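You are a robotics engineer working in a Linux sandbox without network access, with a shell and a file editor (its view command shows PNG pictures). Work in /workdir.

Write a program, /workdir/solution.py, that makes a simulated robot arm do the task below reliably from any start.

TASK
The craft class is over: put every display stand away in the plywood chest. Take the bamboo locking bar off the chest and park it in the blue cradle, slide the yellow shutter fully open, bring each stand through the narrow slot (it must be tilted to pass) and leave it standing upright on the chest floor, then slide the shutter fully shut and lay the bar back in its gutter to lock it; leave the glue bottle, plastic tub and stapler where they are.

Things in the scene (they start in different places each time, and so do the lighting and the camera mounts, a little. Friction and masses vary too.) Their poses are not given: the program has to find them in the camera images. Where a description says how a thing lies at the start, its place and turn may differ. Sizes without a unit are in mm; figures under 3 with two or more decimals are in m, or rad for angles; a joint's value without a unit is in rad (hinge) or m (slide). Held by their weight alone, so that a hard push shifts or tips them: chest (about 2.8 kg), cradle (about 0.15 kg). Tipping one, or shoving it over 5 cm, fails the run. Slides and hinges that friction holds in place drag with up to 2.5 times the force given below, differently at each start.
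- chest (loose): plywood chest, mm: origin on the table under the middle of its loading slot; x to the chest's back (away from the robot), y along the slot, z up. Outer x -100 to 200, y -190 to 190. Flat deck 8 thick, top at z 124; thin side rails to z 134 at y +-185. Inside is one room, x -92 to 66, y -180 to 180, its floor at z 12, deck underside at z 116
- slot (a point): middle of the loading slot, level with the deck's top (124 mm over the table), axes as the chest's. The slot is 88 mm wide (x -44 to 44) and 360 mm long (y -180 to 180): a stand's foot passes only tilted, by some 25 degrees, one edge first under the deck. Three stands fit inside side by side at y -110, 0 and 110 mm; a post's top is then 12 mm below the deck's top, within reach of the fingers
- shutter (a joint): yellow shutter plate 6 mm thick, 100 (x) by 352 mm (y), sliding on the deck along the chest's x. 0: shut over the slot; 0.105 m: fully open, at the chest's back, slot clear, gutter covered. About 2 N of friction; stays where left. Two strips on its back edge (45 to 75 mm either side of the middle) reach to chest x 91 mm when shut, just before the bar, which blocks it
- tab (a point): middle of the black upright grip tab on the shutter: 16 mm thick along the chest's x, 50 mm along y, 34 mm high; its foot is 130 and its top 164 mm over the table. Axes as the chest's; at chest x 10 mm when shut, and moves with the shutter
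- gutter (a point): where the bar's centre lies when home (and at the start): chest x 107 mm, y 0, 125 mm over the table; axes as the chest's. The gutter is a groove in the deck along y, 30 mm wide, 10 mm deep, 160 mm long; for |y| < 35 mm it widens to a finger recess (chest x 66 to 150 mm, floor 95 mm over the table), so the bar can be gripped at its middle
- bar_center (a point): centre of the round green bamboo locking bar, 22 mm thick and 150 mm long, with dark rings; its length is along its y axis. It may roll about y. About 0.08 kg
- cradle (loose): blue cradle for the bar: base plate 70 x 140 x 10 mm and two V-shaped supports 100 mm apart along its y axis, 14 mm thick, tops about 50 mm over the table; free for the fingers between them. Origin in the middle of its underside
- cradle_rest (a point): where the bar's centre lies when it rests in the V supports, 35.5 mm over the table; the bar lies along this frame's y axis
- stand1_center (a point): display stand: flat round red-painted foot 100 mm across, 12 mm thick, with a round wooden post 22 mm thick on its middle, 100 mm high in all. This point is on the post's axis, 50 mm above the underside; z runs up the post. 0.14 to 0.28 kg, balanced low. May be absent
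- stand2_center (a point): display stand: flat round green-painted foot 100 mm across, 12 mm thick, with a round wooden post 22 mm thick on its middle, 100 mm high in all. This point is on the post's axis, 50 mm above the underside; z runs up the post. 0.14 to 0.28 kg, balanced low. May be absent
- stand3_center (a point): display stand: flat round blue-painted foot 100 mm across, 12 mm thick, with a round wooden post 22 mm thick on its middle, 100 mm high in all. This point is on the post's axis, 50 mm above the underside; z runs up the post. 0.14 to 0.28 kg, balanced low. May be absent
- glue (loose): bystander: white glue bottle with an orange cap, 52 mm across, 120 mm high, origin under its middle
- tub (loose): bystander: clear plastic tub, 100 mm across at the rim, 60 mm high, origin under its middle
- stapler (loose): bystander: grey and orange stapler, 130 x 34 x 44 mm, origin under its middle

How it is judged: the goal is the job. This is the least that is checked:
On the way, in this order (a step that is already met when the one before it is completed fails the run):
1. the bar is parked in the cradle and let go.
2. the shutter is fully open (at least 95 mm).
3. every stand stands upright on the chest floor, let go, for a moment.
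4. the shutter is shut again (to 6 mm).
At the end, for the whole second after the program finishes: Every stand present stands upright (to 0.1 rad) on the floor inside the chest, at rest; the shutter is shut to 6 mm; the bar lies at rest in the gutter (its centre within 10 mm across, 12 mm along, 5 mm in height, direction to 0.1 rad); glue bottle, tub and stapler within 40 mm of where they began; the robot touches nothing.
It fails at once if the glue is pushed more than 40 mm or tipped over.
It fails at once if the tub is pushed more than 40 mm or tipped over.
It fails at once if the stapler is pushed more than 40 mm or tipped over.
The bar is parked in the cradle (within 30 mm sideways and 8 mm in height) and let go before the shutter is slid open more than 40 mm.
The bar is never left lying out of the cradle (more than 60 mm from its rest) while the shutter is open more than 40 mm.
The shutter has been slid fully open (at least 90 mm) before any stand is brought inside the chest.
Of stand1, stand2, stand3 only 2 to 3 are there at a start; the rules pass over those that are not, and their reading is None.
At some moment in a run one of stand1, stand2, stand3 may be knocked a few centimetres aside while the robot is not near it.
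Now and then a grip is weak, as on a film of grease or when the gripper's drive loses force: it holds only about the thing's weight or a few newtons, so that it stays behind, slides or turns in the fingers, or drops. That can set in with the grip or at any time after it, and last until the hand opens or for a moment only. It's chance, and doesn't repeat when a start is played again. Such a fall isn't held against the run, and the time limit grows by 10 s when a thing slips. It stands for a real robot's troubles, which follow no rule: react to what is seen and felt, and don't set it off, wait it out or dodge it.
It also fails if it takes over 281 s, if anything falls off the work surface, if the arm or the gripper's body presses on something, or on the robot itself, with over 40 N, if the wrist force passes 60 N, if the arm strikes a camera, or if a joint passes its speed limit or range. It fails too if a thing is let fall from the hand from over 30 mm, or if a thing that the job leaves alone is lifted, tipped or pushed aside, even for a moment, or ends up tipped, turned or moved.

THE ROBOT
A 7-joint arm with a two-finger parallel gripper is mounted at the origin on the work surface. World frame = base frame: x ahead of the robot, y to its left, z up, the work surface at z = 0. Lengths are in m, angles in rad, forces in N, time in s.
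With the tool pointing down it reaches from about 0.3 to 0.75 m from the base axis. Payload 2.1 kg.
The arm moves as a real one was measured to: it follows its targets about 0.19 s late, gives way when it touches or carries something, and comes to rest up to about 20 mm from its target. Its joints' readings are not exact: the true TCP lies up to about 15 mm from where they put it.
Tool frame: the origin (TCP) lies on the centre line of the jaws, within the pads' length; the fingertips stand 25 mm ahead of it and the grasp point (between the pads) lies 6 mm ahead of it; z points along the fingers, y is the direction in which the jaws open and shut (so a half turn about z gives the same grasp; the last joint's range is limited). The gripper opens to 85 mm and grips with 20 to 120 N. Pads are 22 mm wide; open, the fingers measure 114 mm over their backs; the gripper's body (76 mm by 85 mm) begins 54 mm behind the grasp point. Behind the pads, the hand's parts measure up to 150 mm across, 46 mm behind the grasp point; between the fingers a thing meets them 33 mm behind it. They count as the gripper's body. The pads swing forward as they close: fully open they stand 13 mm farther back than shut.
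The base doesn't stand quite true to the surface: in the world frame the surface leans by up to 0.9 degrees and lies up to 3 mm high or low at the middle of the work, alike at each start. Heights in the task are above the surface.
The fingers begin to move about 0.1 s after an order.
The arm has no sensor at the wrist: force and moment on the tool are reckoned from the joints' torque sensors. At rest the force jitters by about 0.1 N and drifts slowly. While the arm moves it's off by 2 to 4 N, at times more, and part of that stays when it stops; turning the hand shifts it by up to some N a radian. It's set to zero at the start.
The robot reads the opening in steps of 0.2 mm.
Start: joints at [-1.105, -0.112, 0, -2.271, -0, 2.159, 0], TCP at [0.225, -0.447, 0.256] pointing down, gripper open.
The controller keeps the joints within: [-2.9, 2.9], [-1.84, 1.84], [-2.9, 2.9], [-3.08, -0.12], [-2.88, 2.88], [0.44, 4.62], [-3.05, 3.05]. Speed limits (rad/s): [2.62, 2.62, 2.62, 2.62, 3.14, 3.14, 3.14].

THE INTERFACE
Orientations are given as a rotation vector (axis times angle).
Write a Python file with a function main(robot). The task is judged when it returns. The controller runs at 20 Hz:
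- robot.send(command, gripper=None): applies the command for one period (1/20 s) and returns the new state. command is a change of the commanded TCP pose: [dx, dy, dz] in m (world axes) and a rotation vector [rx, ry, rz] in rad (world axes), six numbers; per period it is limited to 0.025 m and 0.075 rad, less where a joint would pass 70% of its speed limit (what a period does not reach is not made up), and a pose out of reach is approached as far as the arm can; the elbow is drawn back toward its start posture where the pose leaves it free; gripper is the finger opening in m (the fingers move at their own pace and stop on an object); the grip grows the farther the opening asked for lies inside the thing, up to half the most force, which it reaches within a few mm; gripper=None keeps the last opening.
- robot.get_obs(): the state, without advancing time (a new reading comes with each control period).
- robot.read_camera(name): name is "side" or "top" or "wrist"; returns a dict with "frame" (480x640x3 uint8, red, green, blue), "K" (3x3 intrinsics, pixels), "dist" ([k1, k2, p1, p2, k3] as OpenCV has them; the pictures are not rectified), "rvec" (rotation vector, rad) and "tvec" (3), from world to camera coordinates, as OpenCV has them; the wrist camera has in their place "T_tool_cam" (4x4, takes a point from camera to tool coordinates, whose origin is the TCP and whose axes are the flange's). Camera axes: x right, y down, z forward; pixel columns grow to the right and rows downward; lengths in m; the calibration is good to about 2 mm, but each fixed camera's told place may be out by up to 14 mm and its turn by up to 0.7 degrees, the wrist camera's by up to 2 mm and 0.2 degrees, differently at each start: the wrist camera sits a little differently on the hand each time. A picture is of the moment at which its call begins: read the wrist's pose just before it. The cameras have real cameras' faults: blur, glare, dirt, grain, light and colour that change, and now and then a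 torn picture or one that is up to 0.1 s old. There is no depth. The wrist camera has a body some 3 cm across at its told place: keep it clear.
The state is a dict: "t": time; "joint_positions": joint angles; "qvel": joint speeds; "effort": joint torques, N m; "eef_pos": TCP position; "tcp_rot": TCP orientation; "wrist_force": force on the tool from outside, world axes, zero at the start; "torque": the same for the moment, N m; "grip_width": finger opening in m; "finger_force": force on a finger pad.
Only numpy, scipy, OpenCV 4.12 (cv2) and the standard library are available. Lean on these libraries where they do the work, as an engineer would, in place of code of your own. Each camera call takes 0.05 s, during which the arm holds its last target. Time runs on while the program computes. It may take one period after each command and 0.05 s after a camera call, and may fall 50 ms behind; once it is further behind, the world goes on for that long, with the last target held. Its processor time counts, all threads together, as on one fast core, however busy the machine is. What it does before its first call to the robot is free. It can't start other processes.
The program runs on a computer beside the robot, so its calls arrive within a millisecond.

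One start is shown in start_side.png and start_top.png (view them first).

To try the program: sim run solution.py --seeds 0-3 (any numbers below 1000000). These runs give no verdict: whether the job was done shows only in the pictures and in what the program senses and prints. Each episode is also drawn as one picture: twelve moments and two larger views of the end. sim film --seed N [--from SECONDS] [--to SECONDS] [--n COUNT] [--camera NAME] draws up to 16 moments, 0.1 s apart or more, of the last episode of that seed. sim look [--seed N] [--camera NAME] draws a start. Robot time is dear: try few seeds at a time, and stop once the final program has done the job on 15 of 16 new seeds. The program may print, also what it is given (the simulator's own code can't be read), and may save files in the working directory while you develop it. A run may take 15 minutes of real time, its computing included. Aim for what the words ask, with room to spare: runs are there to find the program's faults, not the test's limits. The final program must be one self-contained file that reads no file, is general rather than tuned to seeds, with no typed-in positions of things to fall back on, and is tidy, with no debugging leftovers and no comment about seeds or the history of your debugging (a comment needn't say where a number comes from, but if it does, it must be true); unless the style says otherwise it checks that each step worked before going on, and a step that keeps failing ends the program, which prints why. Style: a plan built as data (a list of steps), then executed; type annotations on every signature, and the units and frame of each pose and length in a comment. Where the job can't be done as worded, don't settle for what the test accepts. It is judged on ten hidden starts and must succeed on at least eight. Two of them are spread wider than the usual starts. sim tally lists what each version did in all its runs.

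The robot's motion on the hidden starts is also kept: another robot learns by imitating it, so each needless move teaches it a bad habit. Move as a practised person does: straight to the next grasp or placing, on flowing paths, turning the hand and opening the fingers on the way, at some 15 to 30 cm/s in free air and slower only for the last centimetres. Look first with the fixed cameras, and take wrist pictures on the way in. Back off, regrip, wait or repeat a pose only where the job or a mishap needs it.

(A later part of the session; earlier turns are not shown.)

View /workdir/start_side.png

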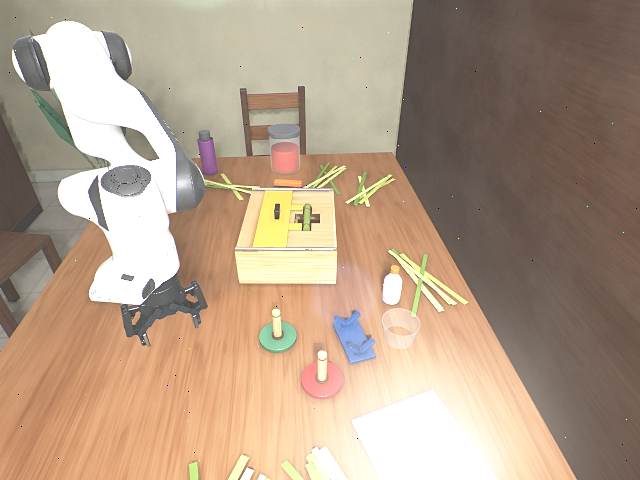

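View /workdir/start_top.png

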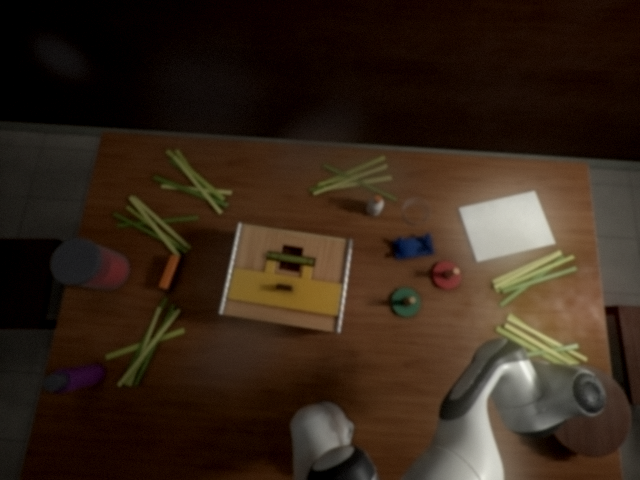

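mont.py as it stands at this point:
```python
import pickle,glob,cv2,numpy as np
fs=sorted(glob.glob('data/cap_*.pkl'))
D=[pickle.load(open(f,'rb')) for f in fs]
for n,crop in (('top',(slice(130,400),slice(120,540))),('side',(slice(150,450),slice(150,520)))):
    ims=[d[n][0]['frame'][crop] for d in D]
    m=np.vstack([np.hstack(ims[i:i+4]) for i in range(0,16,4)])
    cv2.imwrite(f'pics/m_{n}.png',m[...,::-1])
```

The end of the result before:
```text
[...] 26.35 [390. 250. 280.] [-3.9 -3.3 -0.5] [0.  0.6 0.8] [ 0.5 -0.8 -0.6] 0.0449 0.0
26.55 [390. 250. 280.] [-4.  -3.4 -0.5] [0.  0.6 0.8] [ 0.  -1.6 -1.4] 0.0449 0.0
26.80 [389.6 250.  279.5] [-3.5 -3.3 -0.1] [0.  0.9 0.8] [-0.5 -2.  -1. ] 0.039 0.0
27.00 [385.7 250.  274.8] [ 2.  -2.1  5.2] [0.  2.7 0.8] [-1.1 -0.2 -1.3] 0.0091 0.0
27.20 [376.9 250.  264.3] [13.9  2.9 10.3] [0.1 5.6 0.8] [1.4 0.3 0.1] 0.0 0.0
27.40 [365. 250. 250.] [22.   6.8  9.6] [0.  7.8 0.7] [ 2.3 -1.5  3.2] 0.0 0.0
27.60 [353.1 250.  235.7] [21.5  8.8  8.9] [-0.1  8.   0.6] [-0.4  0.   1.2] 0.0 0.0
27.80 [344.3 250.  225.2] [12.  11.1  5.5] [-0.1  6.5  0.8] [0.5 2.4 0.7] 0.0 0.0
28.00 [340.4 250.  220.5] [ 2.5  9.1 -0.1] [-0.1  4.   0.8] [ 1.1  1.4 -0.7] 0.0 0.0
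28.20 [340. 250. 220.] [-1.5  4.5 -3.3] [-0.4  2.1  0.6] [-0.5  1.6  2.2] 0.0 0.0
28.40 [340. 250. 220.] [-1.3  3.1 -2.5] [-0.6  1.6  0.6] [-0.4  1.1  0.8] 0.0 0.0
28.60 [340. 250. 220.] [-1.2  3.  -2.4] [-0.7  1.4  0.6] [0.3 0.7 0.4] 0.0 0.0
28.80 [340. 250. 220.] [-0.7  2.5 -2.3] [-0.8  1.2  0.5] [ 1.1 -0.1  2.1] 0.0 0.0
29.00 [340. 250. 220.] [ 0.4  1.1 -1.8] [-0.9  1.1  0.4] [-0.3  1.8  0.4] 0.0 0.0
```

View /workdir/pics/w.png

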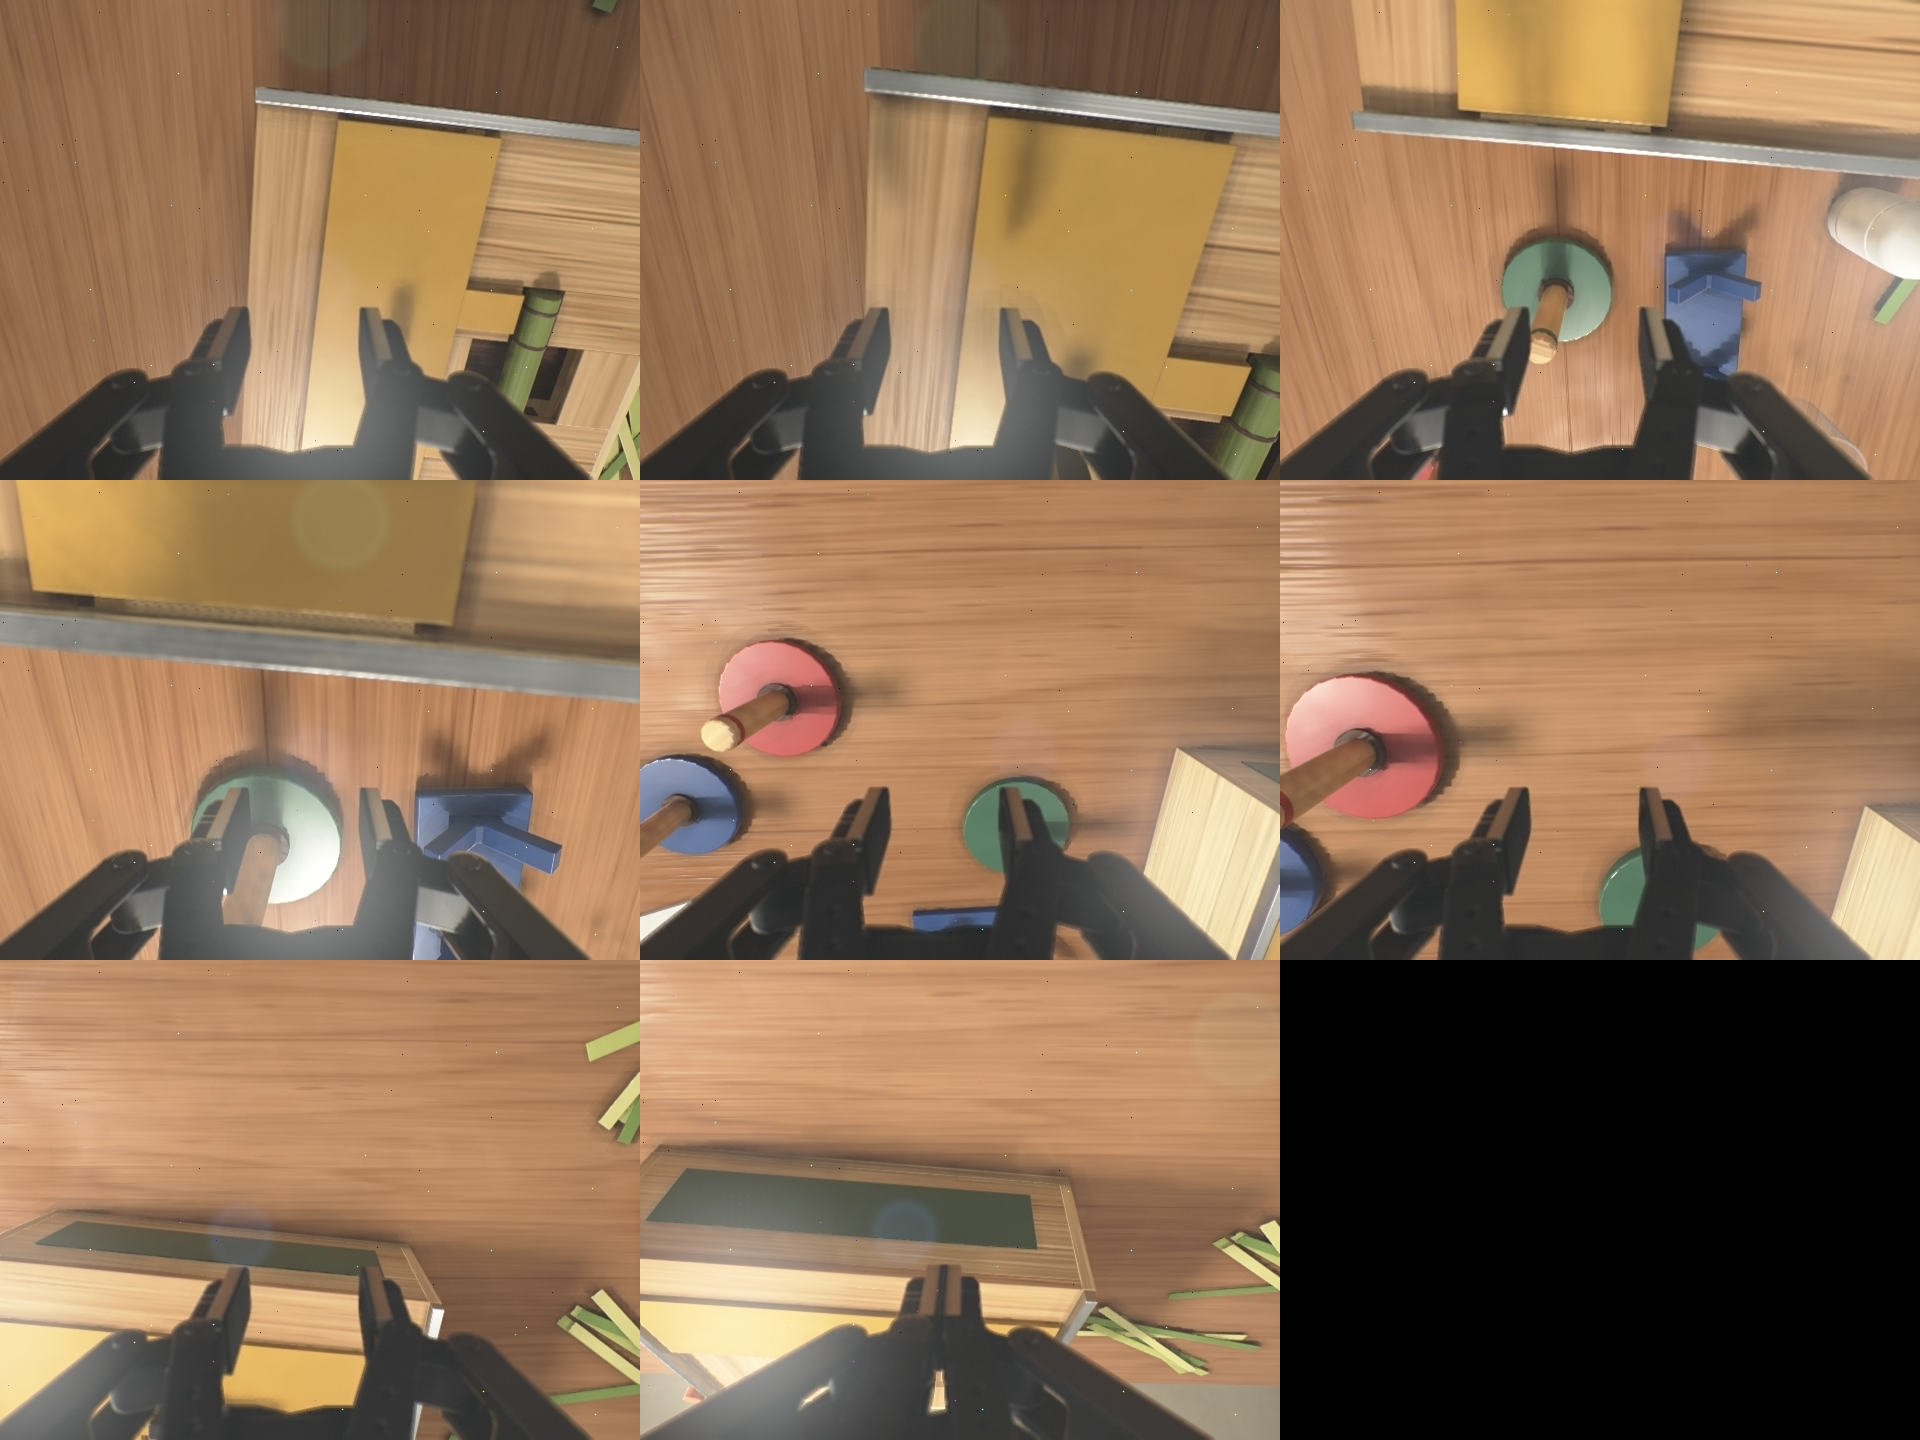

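```bash
cd /workdir; cat > z.py <<'E'
import pickle,cv2,numpy as np
log,pics=pickle.load(open('data/probe.pkl','rb'))
f=lambda i,x,y,w=213,h=160:cv2.resize(pics[i][1]['frame'][y:y+h,x:x+w],(640,480),interpolation=cv2.INTER_CUBIC)
m=np.vstack([np.hstack([f(2,330,230),f(3,380,280)]),np.hstack([f(0,427,270),f(4,40,140)])])
cv2.imwrite('pics/z.png',m[...,::-1])
E
python3 z.py
cat > slot.py <<'E'
import numpy as np, heapq
# 2D clearance of stand+hand (u across, v along post) against the chest section
def rect(u0,u1,v0,v1,st=1.5):
    a=np.arange(u0,u1+.01,st);b=np.arange(v0,v1+.01,st)
    return np.r_[np.c_[a,a*0+v0],np.c_[a,a*0+v1],np.c_[b*0+u0,b],np.c_[b*0+u1,b]]
body=np.r_[rect(-50,50,0,12),rect(-15,15,12,20),rect(-11,11,12,103),rect(-20,20,103,138),rect(-38,38,138,200)]
obs=[(-100,-44,116,124),(44,200,116,124),(55,155,124,130),(107,123,130,164),(-100,-92,0,124),(66,200,0,124)]
def clr(x,z,t):
    c,s=np.cos(np.radians(t)),np.sin(np.radians(t))
    X=np.asarray(x)[...,None]+body[:,0]*c-body[:,1]*s; Z=np.asarray(z)[...,None]+body[:,0]*s+body[:,1]*c
    d=1e9
    for a,b,e,f in obs:
        d=np.minimum(d,np.hypot(np.maximum(np.maximum(a-X,X-b),0),np.maximum(np.maximum(e-Z,Z-f),0)).min(-1))
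    return d
if __name__=='__main__':
  xs=np.arange(-40,30,1.)
  for z in range(170,60,-5):
    row=[]
    for t in (0,10,15,20,25,30,35,40,45):
        d=clr(xs,xs*0+z,t);k=d.argmax();row.append(f"{t}:{xs[k]:4.0f}/{d[k]:4.1f}")
    print(z,' '.join(row))
E
python3 slot.py
```

View /workdir/pics/z.png

```text
170 0: -40/46.0 10:  20/40.1 15:  25/38.7 20:  29/38.7 25:  29/37.2 30:  29/36.4 35:  29/36.2 40:  29/35.5 45:  29/34.9
165 0: -40/41.0 10:  22/36.4 15:  26/35.5 20:  29/35.3 25:  29/34.1 30:  29/33.7 35:  29/33.3 40:  29/32.5 45:  29/32.4
160 0: -40/36.0 10:  24/33.1 15:  27/32.4 20:  29/32.2 25:  29/31.4 30:  29/31.2 35:  29/30.4 40:  29/30.0 45:  29/30.6
155 0: -40/31.0 10:  25/29.8 15:  29/30.0 20:  29/29.5 25:  29/29.3 30:  29/28.7 35:  29/27.9 40:  29/28.2 45:  29/29.5
150 0: -40/26.0 10:  24/25.1 15:  28/26.3 20:  29/27.5 25:  29/27.1 30:  29/26.3 35:  29/26.2 40:  29/27.2 45:  29/29.0
145 0: -40/21.0 10:  22/20.5 15:  25/22.2 20:  27/23.7 25:  29/24.6 30:  29/24.5 35:  29/25.3 40:  28/26.0 45:  27/26.9
140 0: -40/16.0 10:  20/15.9 15:  23/17.9 20:  25/19.7 25:  27/20.9 30:  28/21.9 35:  27/22.9 40:  26/23.8 45:  25/24.8
135 0: -40/11.0 10:  17/11.5 15:  20/13.9 20:  22/15.8 25:  24/17.6 30:  25/19.0 35:  24/20.2 40:  23/21.4 45:  22/23.3
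130 0: -40/ 6.0 10:  13/ 7.2 15:  17/ 9.8 20:  20/12.0 25:  21/14.4 30:  22/16.2 35:  21/17.8 40:  20/20.0 45:  18/22.3
125 0: -40/ 1.0 10:  10/ 3.0 15:  14/ 5.8 20:  16/ 8.6 25:  18/11.1 30:  18/13.9 35:  17/16.3 40:  15/19.1 45:  13/21.9
120 0: -40/ 0.0 10: -40/ 0.0 15:  10/ 2.0 20:  12/ 5.2 25:  13/ 8.7 30:  12/12.5 35:  10/15.7 40:   9/19.0 45:   8/21.9
115 0: -40/ 0.0 10: -40/ 0.0 15:   4/ 1.5 20:   3/ 5.0 25:   3/ 8.8 30:   3/12.4 35:   3/15.8 40:   3/19.0 45:   8/19.1
110 0: -40/ 0.0 10:  -6/ 0.5 15:  -8/ 3.1 20:  -8/ 5.9 25:  -7/ 9.1 30:  -5/12.4 35:  -2/14.9 40:   3/15.6 45:   8/15.6
105 0: -40/ 0.0 10: -10/ 4.8 15: -12/ 6.9 20: -12/ 9.0 25: -12/10.0 30:  -8/10.6 35:  -3/11.4 40:   2/12.0 45:   8/12.0
100 0: -25/ 4.0 10: -14/ 9.0 15: -14/10.2 20: -13/ 9.9 25: -11/ 8.8 30:  -8/ 8.2 35:  -4/ 8.0 40:   2/ 8.6 45:   8/ 8.5
95 0: -20/ 9.0 10: -15/11.4 15: -13/10.5 20: -12/ 9.2 25:  -9/ 7.7 30:  -6/ 6.7 35:  -3/ 6.0 40:   2/ 4.9 45:   8/ 4.9
90 0: -16/14.0 10: -14/12.2 15: -12/10.8 20: -10/ 9.3 25:  -8/ 7.3 30:  -5/ 5.8 35:  -1/ 4.0 40:   3/ 2.7 45:   8/ 1.5
85 0: -13/19.0 10: -12/13.7 15: -10/10.9 20:  -8/ 9.5 25:  -5/ 7.5 30:  -2/ 5.4 35:   1/ 3.1 40:   4/ 1.0 45: -40/ 0.0
80 0:  -9/24.0 10:  -8/16.2 15:  -7/12.9 20:  -5/ 9.8 25:  -3/ 7.6 30:   1/ 5.3 35:   4/ 3.1 40:   8/ 0.7 45: -40/ 0.0
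75 0:  -9/24.0 10:  -4/19.9 15:  -2/16.5 20:   0/12.7 25:   2/ 9.2 30:   4/ 6.1 35:   8/ 3.1 40:  13/ 0.4 45: -40/ 0.0
70 0:  -9/24.0 10:  -3/19.8 15:   0/17.5 20:   4/15.0 25:   8/12.7 30:  12/10.5 35:  17/ 7.5 40:  22/ 4.7 45:  28/ 1.8
65 0:  -9/24.0 10:  -3/19.1 15:   1/16.7 20:   5/14.0 25:   9/11.7 30:  13/ 8.9 35:  19/ 6.0 40:  24/ 3.2 45: -40/ 0.0
```

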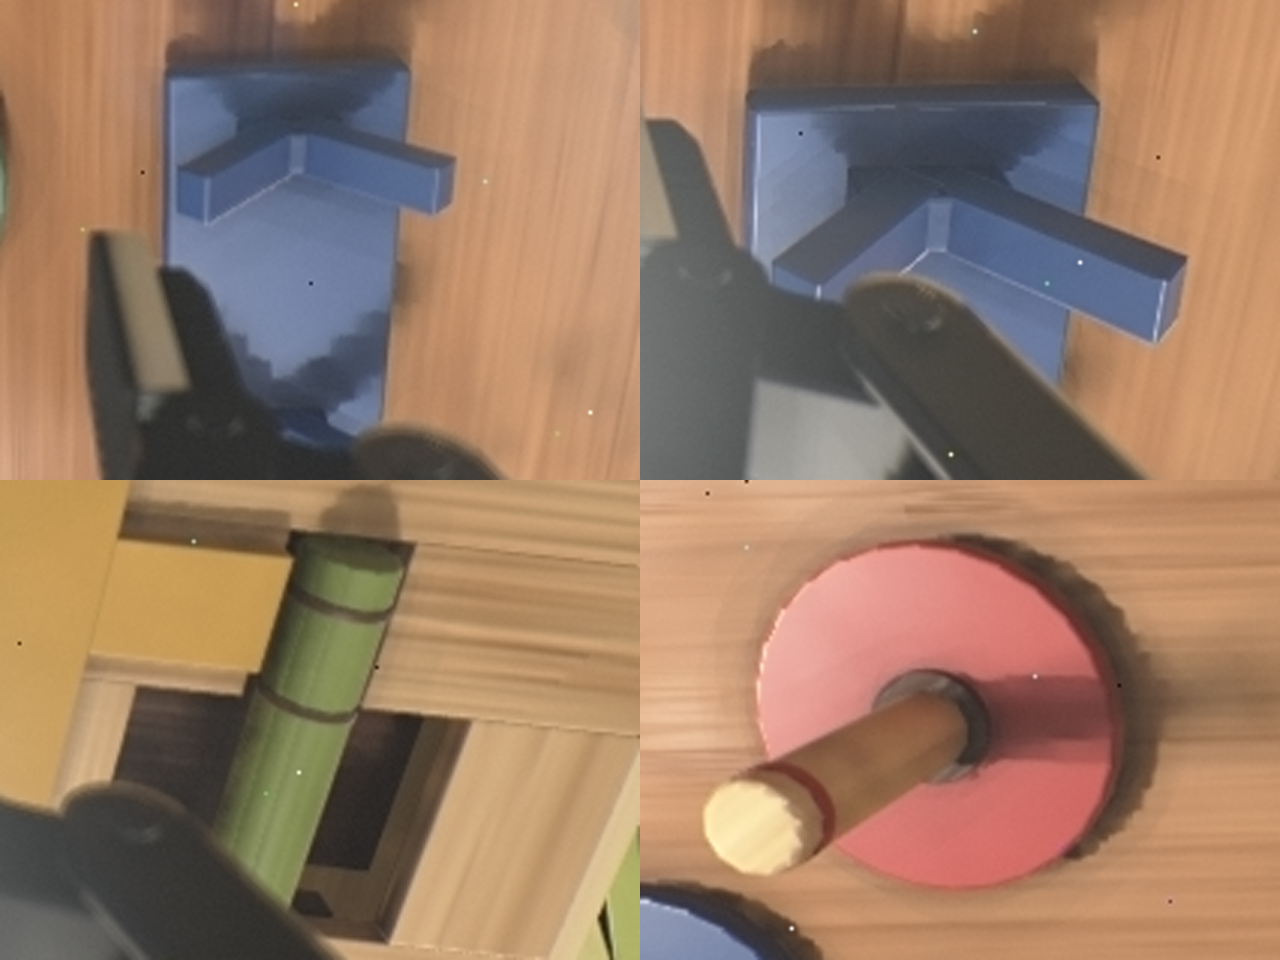

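```bash
cd /workdir; mkdir -p src; cat > src/a_head.py <<'E'
"""Put the display stands away in the plywood chest, then shut and lock it.

Units are m, rad, N and s throughout. A pose is a 4x4 matrix that takes points from a thing's
own frame to the world (robot base) frame, unless its comment names another frame.

Things are found by fitting the outlines of simple solid models to colour edges: roughly in the
fixed cameras, then exactly in the wrist camera while the hand closes in. The arm follows
smoothed paths through waypoints that move with those estimates. `make_plan` lists the steps.
"""
from __future__ import annotations

from collections import deque
from collections.abc import Callable, Iterator, Sequence
from dataclasses import dataclass, field, replace
from functools import partial
from typing import Any

import cv2
import numpy as np
from scipy.spatial.transform import Rotation

Array = np.ndarray
cv2.setNumThreads(1)

# ---------------------------------------------------------------------------------- poses


def pose(x: float = 0.0, y: float = 0.0, z: float = 0.0,
         yaw: float = 0.0, pitch: float = 0.0, roll: float = 0.0) -> Array:
    """Pose from a position (m) and turns about z, the new y and the new x (rad)."""
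    matrix = np.eye(4)
    matrix[:3, :3] = Rotation.from_euler("ZYX", [yaw, pitch, roll]).as_matrix()
    matrix[:3, 3] = x, y, z
    return matrix


def rigid(position: Array, rotvec: Array) -> Array:
    """Pose from a position (m) and a rotation vector (rad)."""
    matrix = np.eye(4)
    matrix[:3, :3] = cv2.Rodrigues(np.asarray(rotvec, float))[0]
    matrix[:3, 3] = position
    return matrix


def coordinates(matrix: Array) -> Array:
    """The six arguments of `pose` that give this pose."""
    return np.r_[matrix[:3, 3], Rotation.from_matrix(matrix[:3, :3]).as_euler("ZYX")]


def apply(matrix: Array, points: Array) -> Array:
    return np.asarray(points) @ matrix[:3, :3].T + matrix[:3, 3]


def relative(frame: Array, matrix: Array) -> Array:
    """A world pose expressed in `frame`."""
    return np.linalg.inv(frame) @ matrix


def heading(matrix: Array) -> float:
    """Turn of a pose's x axis about the vertical (rad)."""
    return float(np.arctan2(matrix[1, 0], matrix[0, 0]))


def lean(matrix: Array) -> float:
    """Angle between a pose's z axis and that of the frame it is given in (rad)."""
    return float(np.arccos(np.clip(matrix[2, 2], -1.0, 1.0)))


E
cat > src/b_models.py <<'E'
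# --------------------------------------------------------------------------------- models

# Typical colours (red, green, blue). Only the contrast between neighbours is used.
COLOURS = {
    "table": (180, 125, 88), "plywood": (220, 175, 120), "post": (205, 150, 95),
    "yellow": (215, 170, 60), "steel": (160, 155, 150), "dark": (55, 45, 38),
    "bamboo": (105, 128, 60), "red": (200, 70, 72), "green": (70, 130, 90),
    "blue": (60, 85, 150), "unknown": (128, 128, 128),
}


@dataclass(frozen=True)
class Part:
    corners: Array  # of a convex solid, m, in the thing's frame
    colour: str
    slides: bool = False  # moves with the shutter


@dataclass(frozen=True)
class Model:
    parts: tuple[Part, ...]  # later parts hide earlier ones
    colour: str  # the telltale colour ...
    spot: tuple[float, float, float]  # ... and a point that shows it, m, in the thing's frame


def box(x: Sequence[float], y: Sequence[float], z: Sequence[float]) -> Array:
    """Corners (m) of a box with these bounds (m)."""
    return np.array([(i, j, k) for i in x for j in y for k in z], float)


def cylinder(radius: float, z: Sequence[float]) -> Array:
    """Rim points (m) of a cylinder about the z axis."""
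    angles = np.linspace(0, 2 * np.pi, 48, endpoint=False)
    return np.array([(radius * np.cos(a), radius * np.sin(a), k) for a in angles for k in z])


# Chest frame: origin on the table under the slot's middle, x to its back, y along the slot.
DECK_Z = 0.124
FLOOR_Z = 0.012
CHEST_X = (-0.100, 0.200)
CHEST_Y = (-0.190, 0.190)
ROOM_Y = 0.180
SHUTTER_TRAVEL = 0.105
TAB_X = 0.010
TAB_TOP = 0.164
GUTTER = pose(0.107, 0.0, 0.125)  # the bar at home
CRADLE_REST = pose(z=0.0355)  # the parked bar, in the cradle's frame
BAR_RADIUS = 0.011
# Stand frame: origin in the middle of the foot's underside, z up the post.
FOOT_RADIUS = 0.050
POST_TOP = 0.100

CHEST = Model((
    Part(box(CHEST_X, CHEST_Y, (0.0, DECK_Z)), "plywood"),
    Part(box((-0.044, 0.044), (-ROOM_Y, ROOM_Y), (DECK_Z,)), "dark"),
    Part(box((0.066, 0.150), (-0.035, 0.035), (DECK_Z,)), "dark"),
    Part(box((0.092, 0.122), (-0.080, 0.080), (DECK_Z,)), "dark"),
    Part(box((-0.050, 0.050), (-0.176, 0.176), (DECK_Z, 0.130)), "yellow", slides=True),
    *(Part(box((0.050, 0.091), (s * 0.045, s * 0.075), (DECK_Z, 0.130)), "yellow", slides=True)
      for s in (-1, 1)),
    *(Part(box(CHEST_X, (s * 0.181, s * 0.190), (DECK_Z, 0.134)), "steel") for s in (-1, 1)),
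    Part(box((TAB_X - 0.008, TAB_X + 0.008), (-0.025, 0.025), (0.130, TAB_TOP)), "dark", slides=True),
), "yellow", (-0.025, 0.0, 0.130))

BAR = Model((Part(apply(pose(roll=np.pi / 2), cylinder(BAR_RADIUS, (-0.075, 0.075))), "bamboo"),),
            "bamboo", (0.0, 0.0, 0.0))

CRADLE = Model((
    Part(box((-0.035, 0.035), (-0.070, 0.070), (0.0, 0.010)), "blue"),
    *(Part(apply(pose(y=y, z=0.020, yaw=yaw, pitch=-np.pi / 4),
                 box((0.0, 0.044), (-0.007, 0.007), (-0.008, 0.0))), "blue")
      for y in (-0.050, 0.050) for yaw in (0.0, np.pi)),
), "blue", (0.0, 0.0, 0.010))

STANDS = {colour: Model((
    Part(cylinder(FOOT_RADIUS, (0.0, 0.012)), colour),
    Part(cylinder(0.014, (0.012, 0.018)), "unknown"),
    Part(cylinder(0.011, (0.018, POST_TOP)), "post"),
), colour, (0.0, -0.030, 0.012)) for colour in ("red", "green", "blue")}


def hand_solids(opening: float) -> list[Array]:
    """Generous convex solids (m, tool frame) around what the wrist camera sees of the hand."""
    inner = opening / 2 - 0.002
    tip = 0.028 - 0.013 * (opening / 0.085) ** 2
    solids = [box((-0.036, 0.036), (-0.075, 0.075), (-0.070, -0.046))]
    for s in (-1, 1):
        solids.append(box((-0.013, 0.013), (s * inner, s * (inner + 0.014)), (-0.050, tip)))
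        solids.append(np.r_[box((-0.021, 0.021), (s * (inner + 0.004), s * (inner + 0.026)), (tip - 0.034,)),
                            box((-0.021, 0.021), (s * 0.008, s * 0.078), (-0.055,))])
    return solids


E
cat > src/c_vision.py <<'E'
# --------------------------------------------------------------------------------- vision

# Log colour -> (brightness, red-green, yellow-blue). Brightness counts for little, so that
# shadows and wood grain hardly show.
OPPONENT = np.array([[0.07, 0.07, 0.07], [1.0, -1.0, 0.0], [0.35, 0.35, -0.7]], np.float32)
LOG_TABLE = np.log(np.arange(256, dtype=np.float32) + 8.0)
TINTS = {name: OPPONENT @ LOG_TABLE[list(rgb)] for name, rgb in COLOURS.items()}


@dataclass(frozen=True)
class Thing:
    model: Model
    pose: Array
    shutter: float = 0.0  # how far the sliding parts have moved along the thing's x, m
    quality: float = 0.0  # share of the visible outline that the picture confirmed

    def solids(self) -> list[Array]:
        """Corners of each part, m, in the thing's frame."""
        return [part.corners + (self.shutter * part.slides, 0.0, 0.0) for part in self.model.parts]

    def moved(self, change: Array) -> Thing:
        """After a shift (3, m), a turn (3, rad), both in its own frame, and a shutter move (m)."""
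        return replace(self, pose=self.pose @ rigid(change[:3], change[3:6]), shutter=self.shutter + change[6])


@dataclass(frozen=True)
class View:
    tints: Array  # the rectified picture in opponent colours
    intrinsics: Array
    from_world: Array  # takes world points to the camera's frame
    hand: list[Array]  # solids that block the view, m, world frame

    def project(self, points: Array) -> Array:
        """Pixels of world points (m)."""
        rays = apply(self.from_world, points) @ self.intrinsics.T
        return rays[..., :2] / np.maximum(rays[..., 2:], 0.01)

    def sample(self, pixels: Array) -> Array:
        """Tints at a two-dimensional array of pixels."""
        return cv2.remap(self.tints, pixels.astype(np.float32), None, cv2.INTER_LINEAR,
                         borderMode=cv2.BORDER_REPLICATE)

    def blurred(self, pixels: int) -> View:
        return replace(self, tints=cv2.blur(self.tints, (pixels, pixels)))


def make_view(picture: dict[str, Any], tool: Array, opening: float) -> View:
    """Prepare a camera's picture, taken with the TCP at pose `tool` and this finger opening (m)."""
    frame = cv2.medianBlur(picture["frame"], 3)
    if "T_tool_cam" in picture:
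        frame = cv2.undistort(frame, picture["K"], picture["dist"])
        from_world = np.linalg.inv(tool @ picture["T_tool_cam"])
    else:
        from_world = rigid(picture["tvec"], picture["rvec"])
    tints = cv2.GaussianBlur(cv2.transform(cv2.LUT(frame, LOG_TABLE), OPPONENT), (3, 3), 0)
    return View(tints, picture["K"], from_world, [apply(tool, solid) for solid in hand_solids(opening)])


@dataclass(frozen=True)
class Outline:
    """Points on the visible edges of a thing."""
    points: Array  # m, in the thing's frame, with the shutter shut
    slides: Array  # 1 where the point moves with the shutter
    normals: Array  # outward, in the picture
    filters: Array  # turn the step in tint across the edge into 1 at the expected contrast

    def local(self, thing: Thing) -> Array:
        return self.points + np.outer(self.slides, (thing.shutter, 0.0, 0.0))

    def pixels(self, view: View, thing: Thing) -> tuple[Array, Array]:
        """Where the points appear, and their derivatives by the 7 numbers of `Thing.moved`."""
        local = self.local(thing)
        moves = np.zeros((len(local), 7, 3))
        moves[:, :3] = np.eye(3)
        moves[:, 3:6] = np.cross(np.eye(3), local[:, None])
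        moves[:, 6, 0] = self.slides
        pixels = view.project(apply(thing.pose, local))
        nudged = view.project(apply(thing.pose, local[:, None] + 1e-5 * moves))
        return pixels, (nudged - pixels[:, None]) / 1e-5

    def contrast(self, view: View, pixels: Array, gap: float) -> Array:
        """Edge strength at pixels (tries x points x 2), from `gap` pixels to either side."""
        step = view.sample(pixels - gap * self.normals) - view.sample(pixels + gap * self.normals)
        return np.einsum("tpc,pc->tp", step, self.filters)


def trace(view: View, thing: Thing, behind: Sequence[Thing] = (), ahead: Sequence[Thing] = (),
          count: int = 200) -> Outline | None:
    """About `count` points on the edges of `thing` that show, given what lies behind and ahead."""
    height, width = view.tints.shape[:2]
    labels = np.zeros((height, width), np.uint8)
    colours = ["table"]
    own = []

    def paint(world: Array, colour: str) -> Array:
        pixels = view.project(world).astype(np.float32)
        hull = cv2.convexHull(pixels, returnPoints=False).ravel()
        cv2.fillConvexPoly(labels, np.round(pixels[hull]).astype(np.int32), len(colours))
        colours.append(colour)
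        return np.r_[hull, hull[0]]

    for other in (*behind, thing, *ahead):
        for part, solid in zip(other.model.parts, other.solids()):
            corners = apply(other.pose, solid)
            hull = paint(corners, part.colour)
            if other is thing and part.colour != "unknown":
                own.append((len(colours) - 1, part, part.corners[hull], view.project(corners[hull])))
    for solid in view.hand:
        paint(solid, "unknown")
    cv2.rectangle(labels, (0, 0), (width - 1, height - 1), len(colours) - 1, 10)

    tints = np.array([TINTS[colour] for colour in colours])
    known = np.array(colours) != "unknown"
    found = []
    for label, part, corners, pixels in own:
        sides = np.diff(pixels, axis=0)
        lengths = np.linalg.norm(sides, axis=1) + 1e-6
        run = np.r_[0.0, np.cumsum(lengths)]
        stops = np.linspace(0.0, run[-1], int(min(run[-1] / 2.5, 600)) + 1, endpoint=False)
        side = np.searchsorted(run, stops, "right") - 1
        share = ((stops - run[side]) / lengths[side])[:, None]
        points = corners[side] * (1 - share) + corners[side + 1] * share
        normals = sides[side, ::-1] * (1, -1) / lengths[side, None]
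        at = view.project(apply(thing.pose, points + (thing.shutter * part.slides, 0.0, 0.0)))
        inner, outer = (labels[tuple(np.clip(np.round(at + gap * normals), 0, (width - 1, height - 1))
                                     .astype(int).T[::-1])] for gap in (-1.5, 2.5))
        step = tints[label] - tints[outer]
        size = np.linalg.norm(step, axis=1, keepdims=True)
        keep = (inner == label) & (outer < label) & known[outer] & (size[:, 0] > 0.08)
        found.append(np.c_[points, np.full(len(points), part.slides), normals,
                           step / np.maximum(size * np.maximum(size, 0.2), 1e-6)][keep])
    rows = np.concatenate(found)
    if len(rows) < 15:
        return None
    rows = rows[np.linspace(0, len(rows) - 1, min(count, len(rows))).astype(int)].astype(np.float32)
    return Outline(rows[:, :3], rows[:, 3], rows[:, 4:6], rows[:, 6:])


def support(contrast: Array) -> Array:
    """How well each try's edges (tries x points) are borne out, at most 1."""
    return np.tanh(2.5 * contrast).mean(axis=1)


def search(view: View, thing: Thing, outline: Outline, reach: Array, steps: Array) -> Thing:
    """Best pose on a grid about the present one; `reach` and `steps` are as in `Thing.moved`."""
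    axes = [np.arange(-(r // s), r // s + 1) * s for r, s in zip(reach + 1e-9, steps)]
    changes = np.stack(np.meshgrid(*axes), axis=-1).reshape(-1, 7)
    pixels, rates = outline.pixels(view, thing)
    blur = int(np.clip(np.median(np.linalg.norm(rates[:, 0], axis=1)) * steps[0], 2, 11))
    tries = (changes.astype(np.float32) @ rates.astype(np.float32).transpose(1, 0, 2).reshape(7, -1))
    tries = tries.reshape(len(changes), -1, 2) + pixels.astype(np.float32)
    scores = support(outline.contrast(view.blurred(blur | 1), tries, 0.6 * blur + 0.5))
    return thing.moved(changes[scores.argmax()])


def refine(view: View, thing: Thing, outline: Outline, spread: Array, radii: Sequence[int]) -> Thing:
    """Pull the outline onto the edges within each radius (pixels) in turn, by robust least squares.

    `spread` says how far each of the 7 numbers of `Thing.moved` is expected to be out.
    """
    total = np.zeros(7)
    start = thing
    columns = np.arange(len(outline.points))
    for radius in radii:
        pixels, rates = outline.pixels(view, thing)
        offsets = np.arange(-radius - 1, radius + 2)
        profile = outline.contrast(view, pixels + offsets[:, None, None] * outline.normals, 1.2)
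        peak = (profile * (1 - 0.4 * (offsets[:, None] / radius) ** 2))[1:-1].argmax(axis=0) + 1
        before, best, after = (profile[peak + k, columns] for k in (-1, 0, 1))
        bend = np.minimum(before + after - 2 * best, -1e-6)
        gaps = offsets[peak] + np.clip((before - after) / (2 * bend), -0.5, 0.5)
        trust = np.clip(best / 0.25, 0.0, 1.0)
        design = np.einsum("pkc,pc->pk", rates, outline.normals) * spread
        change, misses = np.zeros(7), gaps
        for scale in (radius, radius / 2, radius / 3, radius / 3):
            weighted = design.T * trust / (1 + (misses / scale) ** 2) ** 2 * (60 / len(gaps))
            change = np.linalg.solve(weighted @ design + np.eye(7), weighted @ gaps - total)
            misses = gaps - design @ change
        total += change
        thing = start.moved(total * spread)
    return replace(thing, quality=float(np.mean((np.abs(misses) < 1.6) & (best > 0.08))))


def survey(view: View, model: Model, rests: Sequence[Array], allowed: Callable[[Array], Array],
           behind: Sequence[Thing] = ()) -> Thing | None:
    """Look for a thing all over the work area in a fixed camera's view.

    `rests` are the poses it may lie in above the world's origin; `allowed` picks out the world
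    positions (m) worth trying.
    """
    grid = box(np.arange(0.0, 0.85, 0.008), np.arange(-0.70, 0.70, 0.008), (0.0,))
    grid = grid[(np.abs(np.linalg.norm(grid, axis=1) - 0.53) < 0.30) & allowed(grid)]
    soft = view.blurred(3)
    paint = TINTS[model.colour] - TINTS["table"]
    ground = np.median(soft.sample(view.project(grid)[None])[0], axis=0)
    best, best_score = None, 0.0
    for rest in rests:
        seen = soft.sample(view.project(grid + apply(rest, model.spot))[None])[0]
        likeness = (seen - ground) @ paint / (paint @ paint)
        places = grid[np.argsort(-likeness)[:min(np.count_nonzero(likeness > 0.2), 900)]]
        if not len(places):
            continue
        outline = trace(view, Thing(model, pose(*np.median(places, axis=0)) @ rest), count=70)
        if outline is None:
            continue
        pixels = view.project(places[:, None] + apply(rest, outline.points))
        scores = support(outline.contrast(soft, pixels, 2.0))
        if scores.max() > best_score:
            best, best_score = Thing(model, pose(*places[scores.argmax()]) @ rest), scores.max()
    outline = best and trace(view, best, behind)
    if outline is None:
        return None
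    best = refine(view, best, outline, np.array([0.02, 0.02, 0.001, 0.002, 0.002, 0.1, 0.0]), (4, 3, 3))
    pixels = outline.pixels(view, best)[0]
    return replace(best, quality=float(support(outline.contrast(view, pixels[None], 2.0))[0]))


E
cat > dbg.py <<'E'
import cv2,numpy as np,types,sys
def load(files='abc'):
    import glob
    src=''.join(open(f).read() for f in sorted(glob.glob('/workdir/src/*.py')) if f.split('/')[-1][0] in files)
    m=types.ModuleType('S');sys.modules['S']=m;exec(compile(src,'S','exec'),m.__dict__);return m
def draw(S,img,view,thing,behind=(),ahead=(),col=(255,0,255),k=1):
    o=S.trace(view,thing,behind,ahead)
    if o is None: return
    for p in o.pixels(view,thing)[0]: cv2.circle(img,tuple(np.round((p+.5)*k-.5).astype(int)),1,col,-1)
E
cat > t1.py <<'E'
import pickle,glob,time,cv2,numpy as np,dbg
S=dbg.load();np.set_printoptions(precision=3,suppress=True,linewidth=200)
for i,f in enumerate(sorted(glob.glob('data/cap_*.pkl'))):
    d=pickle.load(open(f,'rb'));o=d['obs'];tool=S.rigid(o['eef_pos'],o['tcp_rot'])
    for n in ('top','side'):
        t=time.process_time()
        v=S.make_view(d[n][0],tool,.085);al=lambda g:np.ones(len(g),bool)
        ch=S.survey(v,S.CHEST,[S.pose(yaw=a) for a in np.arange(-.7,.71,.1)],al)
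        cr=S.survey(v,S.CRADLE,[S.pose(yaw=a) for a in np.arange(-1.5,1.6,.2)],al)
        st=[S.survey(v,m,[np.eye(4)],lambda g:np.linalg.norm(g-cr.pose[:3,3],axis=1)>.06) for m in S.STANDS.values()]
        f=lambda x,y=0:'None'.ljust(18) if x is None else f"{x.pose[0,3]*1e3:4.0f} {x.pose[1,3]*1e3:4.0f} "+(f"{np.degrees(S.heading(x.pose)):5.1f} " if y else '')+f"q{x.quality:5.2f}  "
        print(f'{i:2d}',n[:3],f(ch,1),'|',f(cr,1),'|',*map(f,st),f'{time.process_time()-t:.2f}')
E
OMP_NUM_THREADS=1 python3 t1.py
```

```text
 0 top  428  232  -5.9 q 0.59   |  634 -222   5.6 q 0.79   |  347  666 q 0.20    610 -375 q 0.69    610 -375 q 0.70   0.45
 0 sid  413  231  -6.6 q 0.75   |  622 -217   9.2 q 0.91   |  534  438 q 0.46    411 -403 q 0.93    597 -369 q 0.97   0.47
 1 top  503  254   7.4 q 0.66   |  589 -172   6.9 q 0.83   |  396  618 q 0.18    442 -366 q 0.82    441 -365 q 0.84   0.42
 1 sid  513  224   5.8 q 0.71   |  600 -197   5.8 q 0.94   |   54  472 q 0.31    451 -388 q 0.94    451 -390 q 0.97   0.44
 2 top  388  257   1.3 q 0.62   |  538 -109  -5.3 q 0.81   |  450 -417 q 0.55    365 -243 q 0.74    633 -327 q 0.80   0.44
 2 sid  398  250   1.4 q 0.59   |  543 -102  -3.9 q 0.97   |  454 -406 q 0.97    635 -313 q 0.96    635 -313 q 0.98   0.33
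 3 top  477  173  -6.2 q 0.64   |  695 -133  11.7 q 0.78   |  386 -220 q 0.92    535 -167 q 0.81    536 -167 q 0.83   0.55
 3 sid  474  172  -5.5 q 0.63   |  698 -129  12.1 q 0.95   |  390 -228 q 1.00    540 -170 q 0.95    540 -170 q 0.97   0.55
 4 top  465  107  -3.7 q 0.65   |  592 -279   3.8 q 0.76   |  429 -311 q 0.71    416 -180 q 0.79    416 -179 q 0.80   0.47
 4 sid  458  124  -2.4 q 0.79   |  593 -265   4.8 q 0.97   |  429 -307 q 0.98    491 -427 q 0.93    412 -170 q 0.92   0.55
 5 top  611  428 -14.9 q 0.16   |  645 -216  -4.2 q 0.84   |  379 -380 q 0.64    513 -182 q 0.80    514 -182 q 0.72   0.49
 5 sid  552  162  -4.9 q 0.77   |  644 -198   2.1 q 0.97   |  381 -371 q 0.99    479 -473 q 0.93    479 -473 q 0.95   0.37
 6 top  442  253  -1.4 q 0.65   |  580 -217 -11.0 q 0.78   |  432 -352 q 0.77    564 -399 q 0.76    563 -398 q 0.79   0.31
 6 sid  457  269  -1.7 q 0.75   |  590 -191 -12.7 q 0.99   |  440 -333 q 0.98    569 -373 q 0.95    569 -373 q 0.97   0.35
 7 top  520  231  -3.3 q 0.66   |  625 -186  -6.7 q 0.78   |  787  -39 q 0.22    469 -231 q 0.70    551 -395 q 0.69   0.43
 7 sid  506  245  -3.0 q 0.67   |  616 -167  -5.6 q 0.95   |  364  641 q 0.41    459 -215 q 0.93    541 -379 q 0.93   0.49
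 8 top  476  213   3.6 q 0.62   |  609 -175  -1.8 q 0.71   |  478 -270 q 0.62    624 -336 q 0.64    428 -423 q 0.63   0.39
 8 sid  444  215   4.3 q 0.74   |  584 -168  -0.3 q 0.95   |  458 -269 q 0.98    407 -418 q 0.91    407 -418 q 0.92   0.44
 9 top  475  236   3.7 q 0.67   |  646 -284  -5.4 q 0.86   |  411 -172 q 0.96    518 -404 q 0.79    518 -405 q 0.74   0.45
 9 sid  468  222   4.0 q 0.85   |  643 -285  -7.9 q 0.94   |  409 -177 q 0.99    515 -403 q 0.90    515 -403 q 0.85   0.44
10 top  530  166  -5.0 q 0.61   |  600 -141   8.0 q 0.80   |  503  608 q 0.22    554 -332 q 0.75    554 -332 q 0.77   0.44
10 sid  522  193  -4.5 q 0.75   |  601 -113   9.6 q 0.96   |  485  687 q 0.46    554 -309 q 0.94    554 -308 q 0.95   0.50
11 top  360  283  -5.9 q 0.55   |  523 -122  -3.4 q 0.51   |  372  636 q 0.14    384 -157 q 0.50    384 -157 q 0.53   0.33
11 sid  371  298  -5.9 q 0.76   |  538 -110  -3.2 q 0.97   |  489 -474 q 0.99    398 -147 q 0.96    398 -147 q 0.97   0.36
12 top  482  196  -5.1 q 0.66   |  702 -145 -14.6 q 0.79   |  485  -91 q 0.88    602 -293 q 0.80    602 -293 q 0.73   0.41
12 sid  462  198  -3.6 q 0.81   |  690 -138 -13.5 q 0.99   |  470  -92 q 0.98    407 -375 q 0.98    407 -375 q 0.99   0.48
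13 top  550  240  -3.2 q 0.64   |  694 -150  -6.1 q 0.79   |  381 -293 q 0.68    524 -151 q 0.77    524 -151 q 0.67   0.39
13 sid  525  240  -3.4 q 0.82   |  672 -147  -6.3 q 0.99   |  361 -295 q 1.00    502 -150 q 0.97    502 -149 q 0.94   0.51
14 top  464  100   5.4 q 0.70   |  680 -224   7.3 q 0.77   |  504 -398 q 0.72    416 -221 q 0.76    416 -221 q 0.77   0.41
14 sid  457   78   5.6 q 0.82   |  674 -235   7.7 q 0.96   |  500 -415 q 0.94    413 -238 q 0.93    413 -238 q 0.95   0.51
15 top  452  238  -5.8 q 0.59   |  610 -123   6.7 q 0.79   |  422 -112 q 0.84    578 -396 q 0.75    578 -397 q 0.67   0.44
15 sid  447  234  -6.5 q 0.70   |  606 -121   8.2 q 0.96   |  418 -114 q 0.98    356 -355 q 0.93    356 -356 q 0.95   0.50
```

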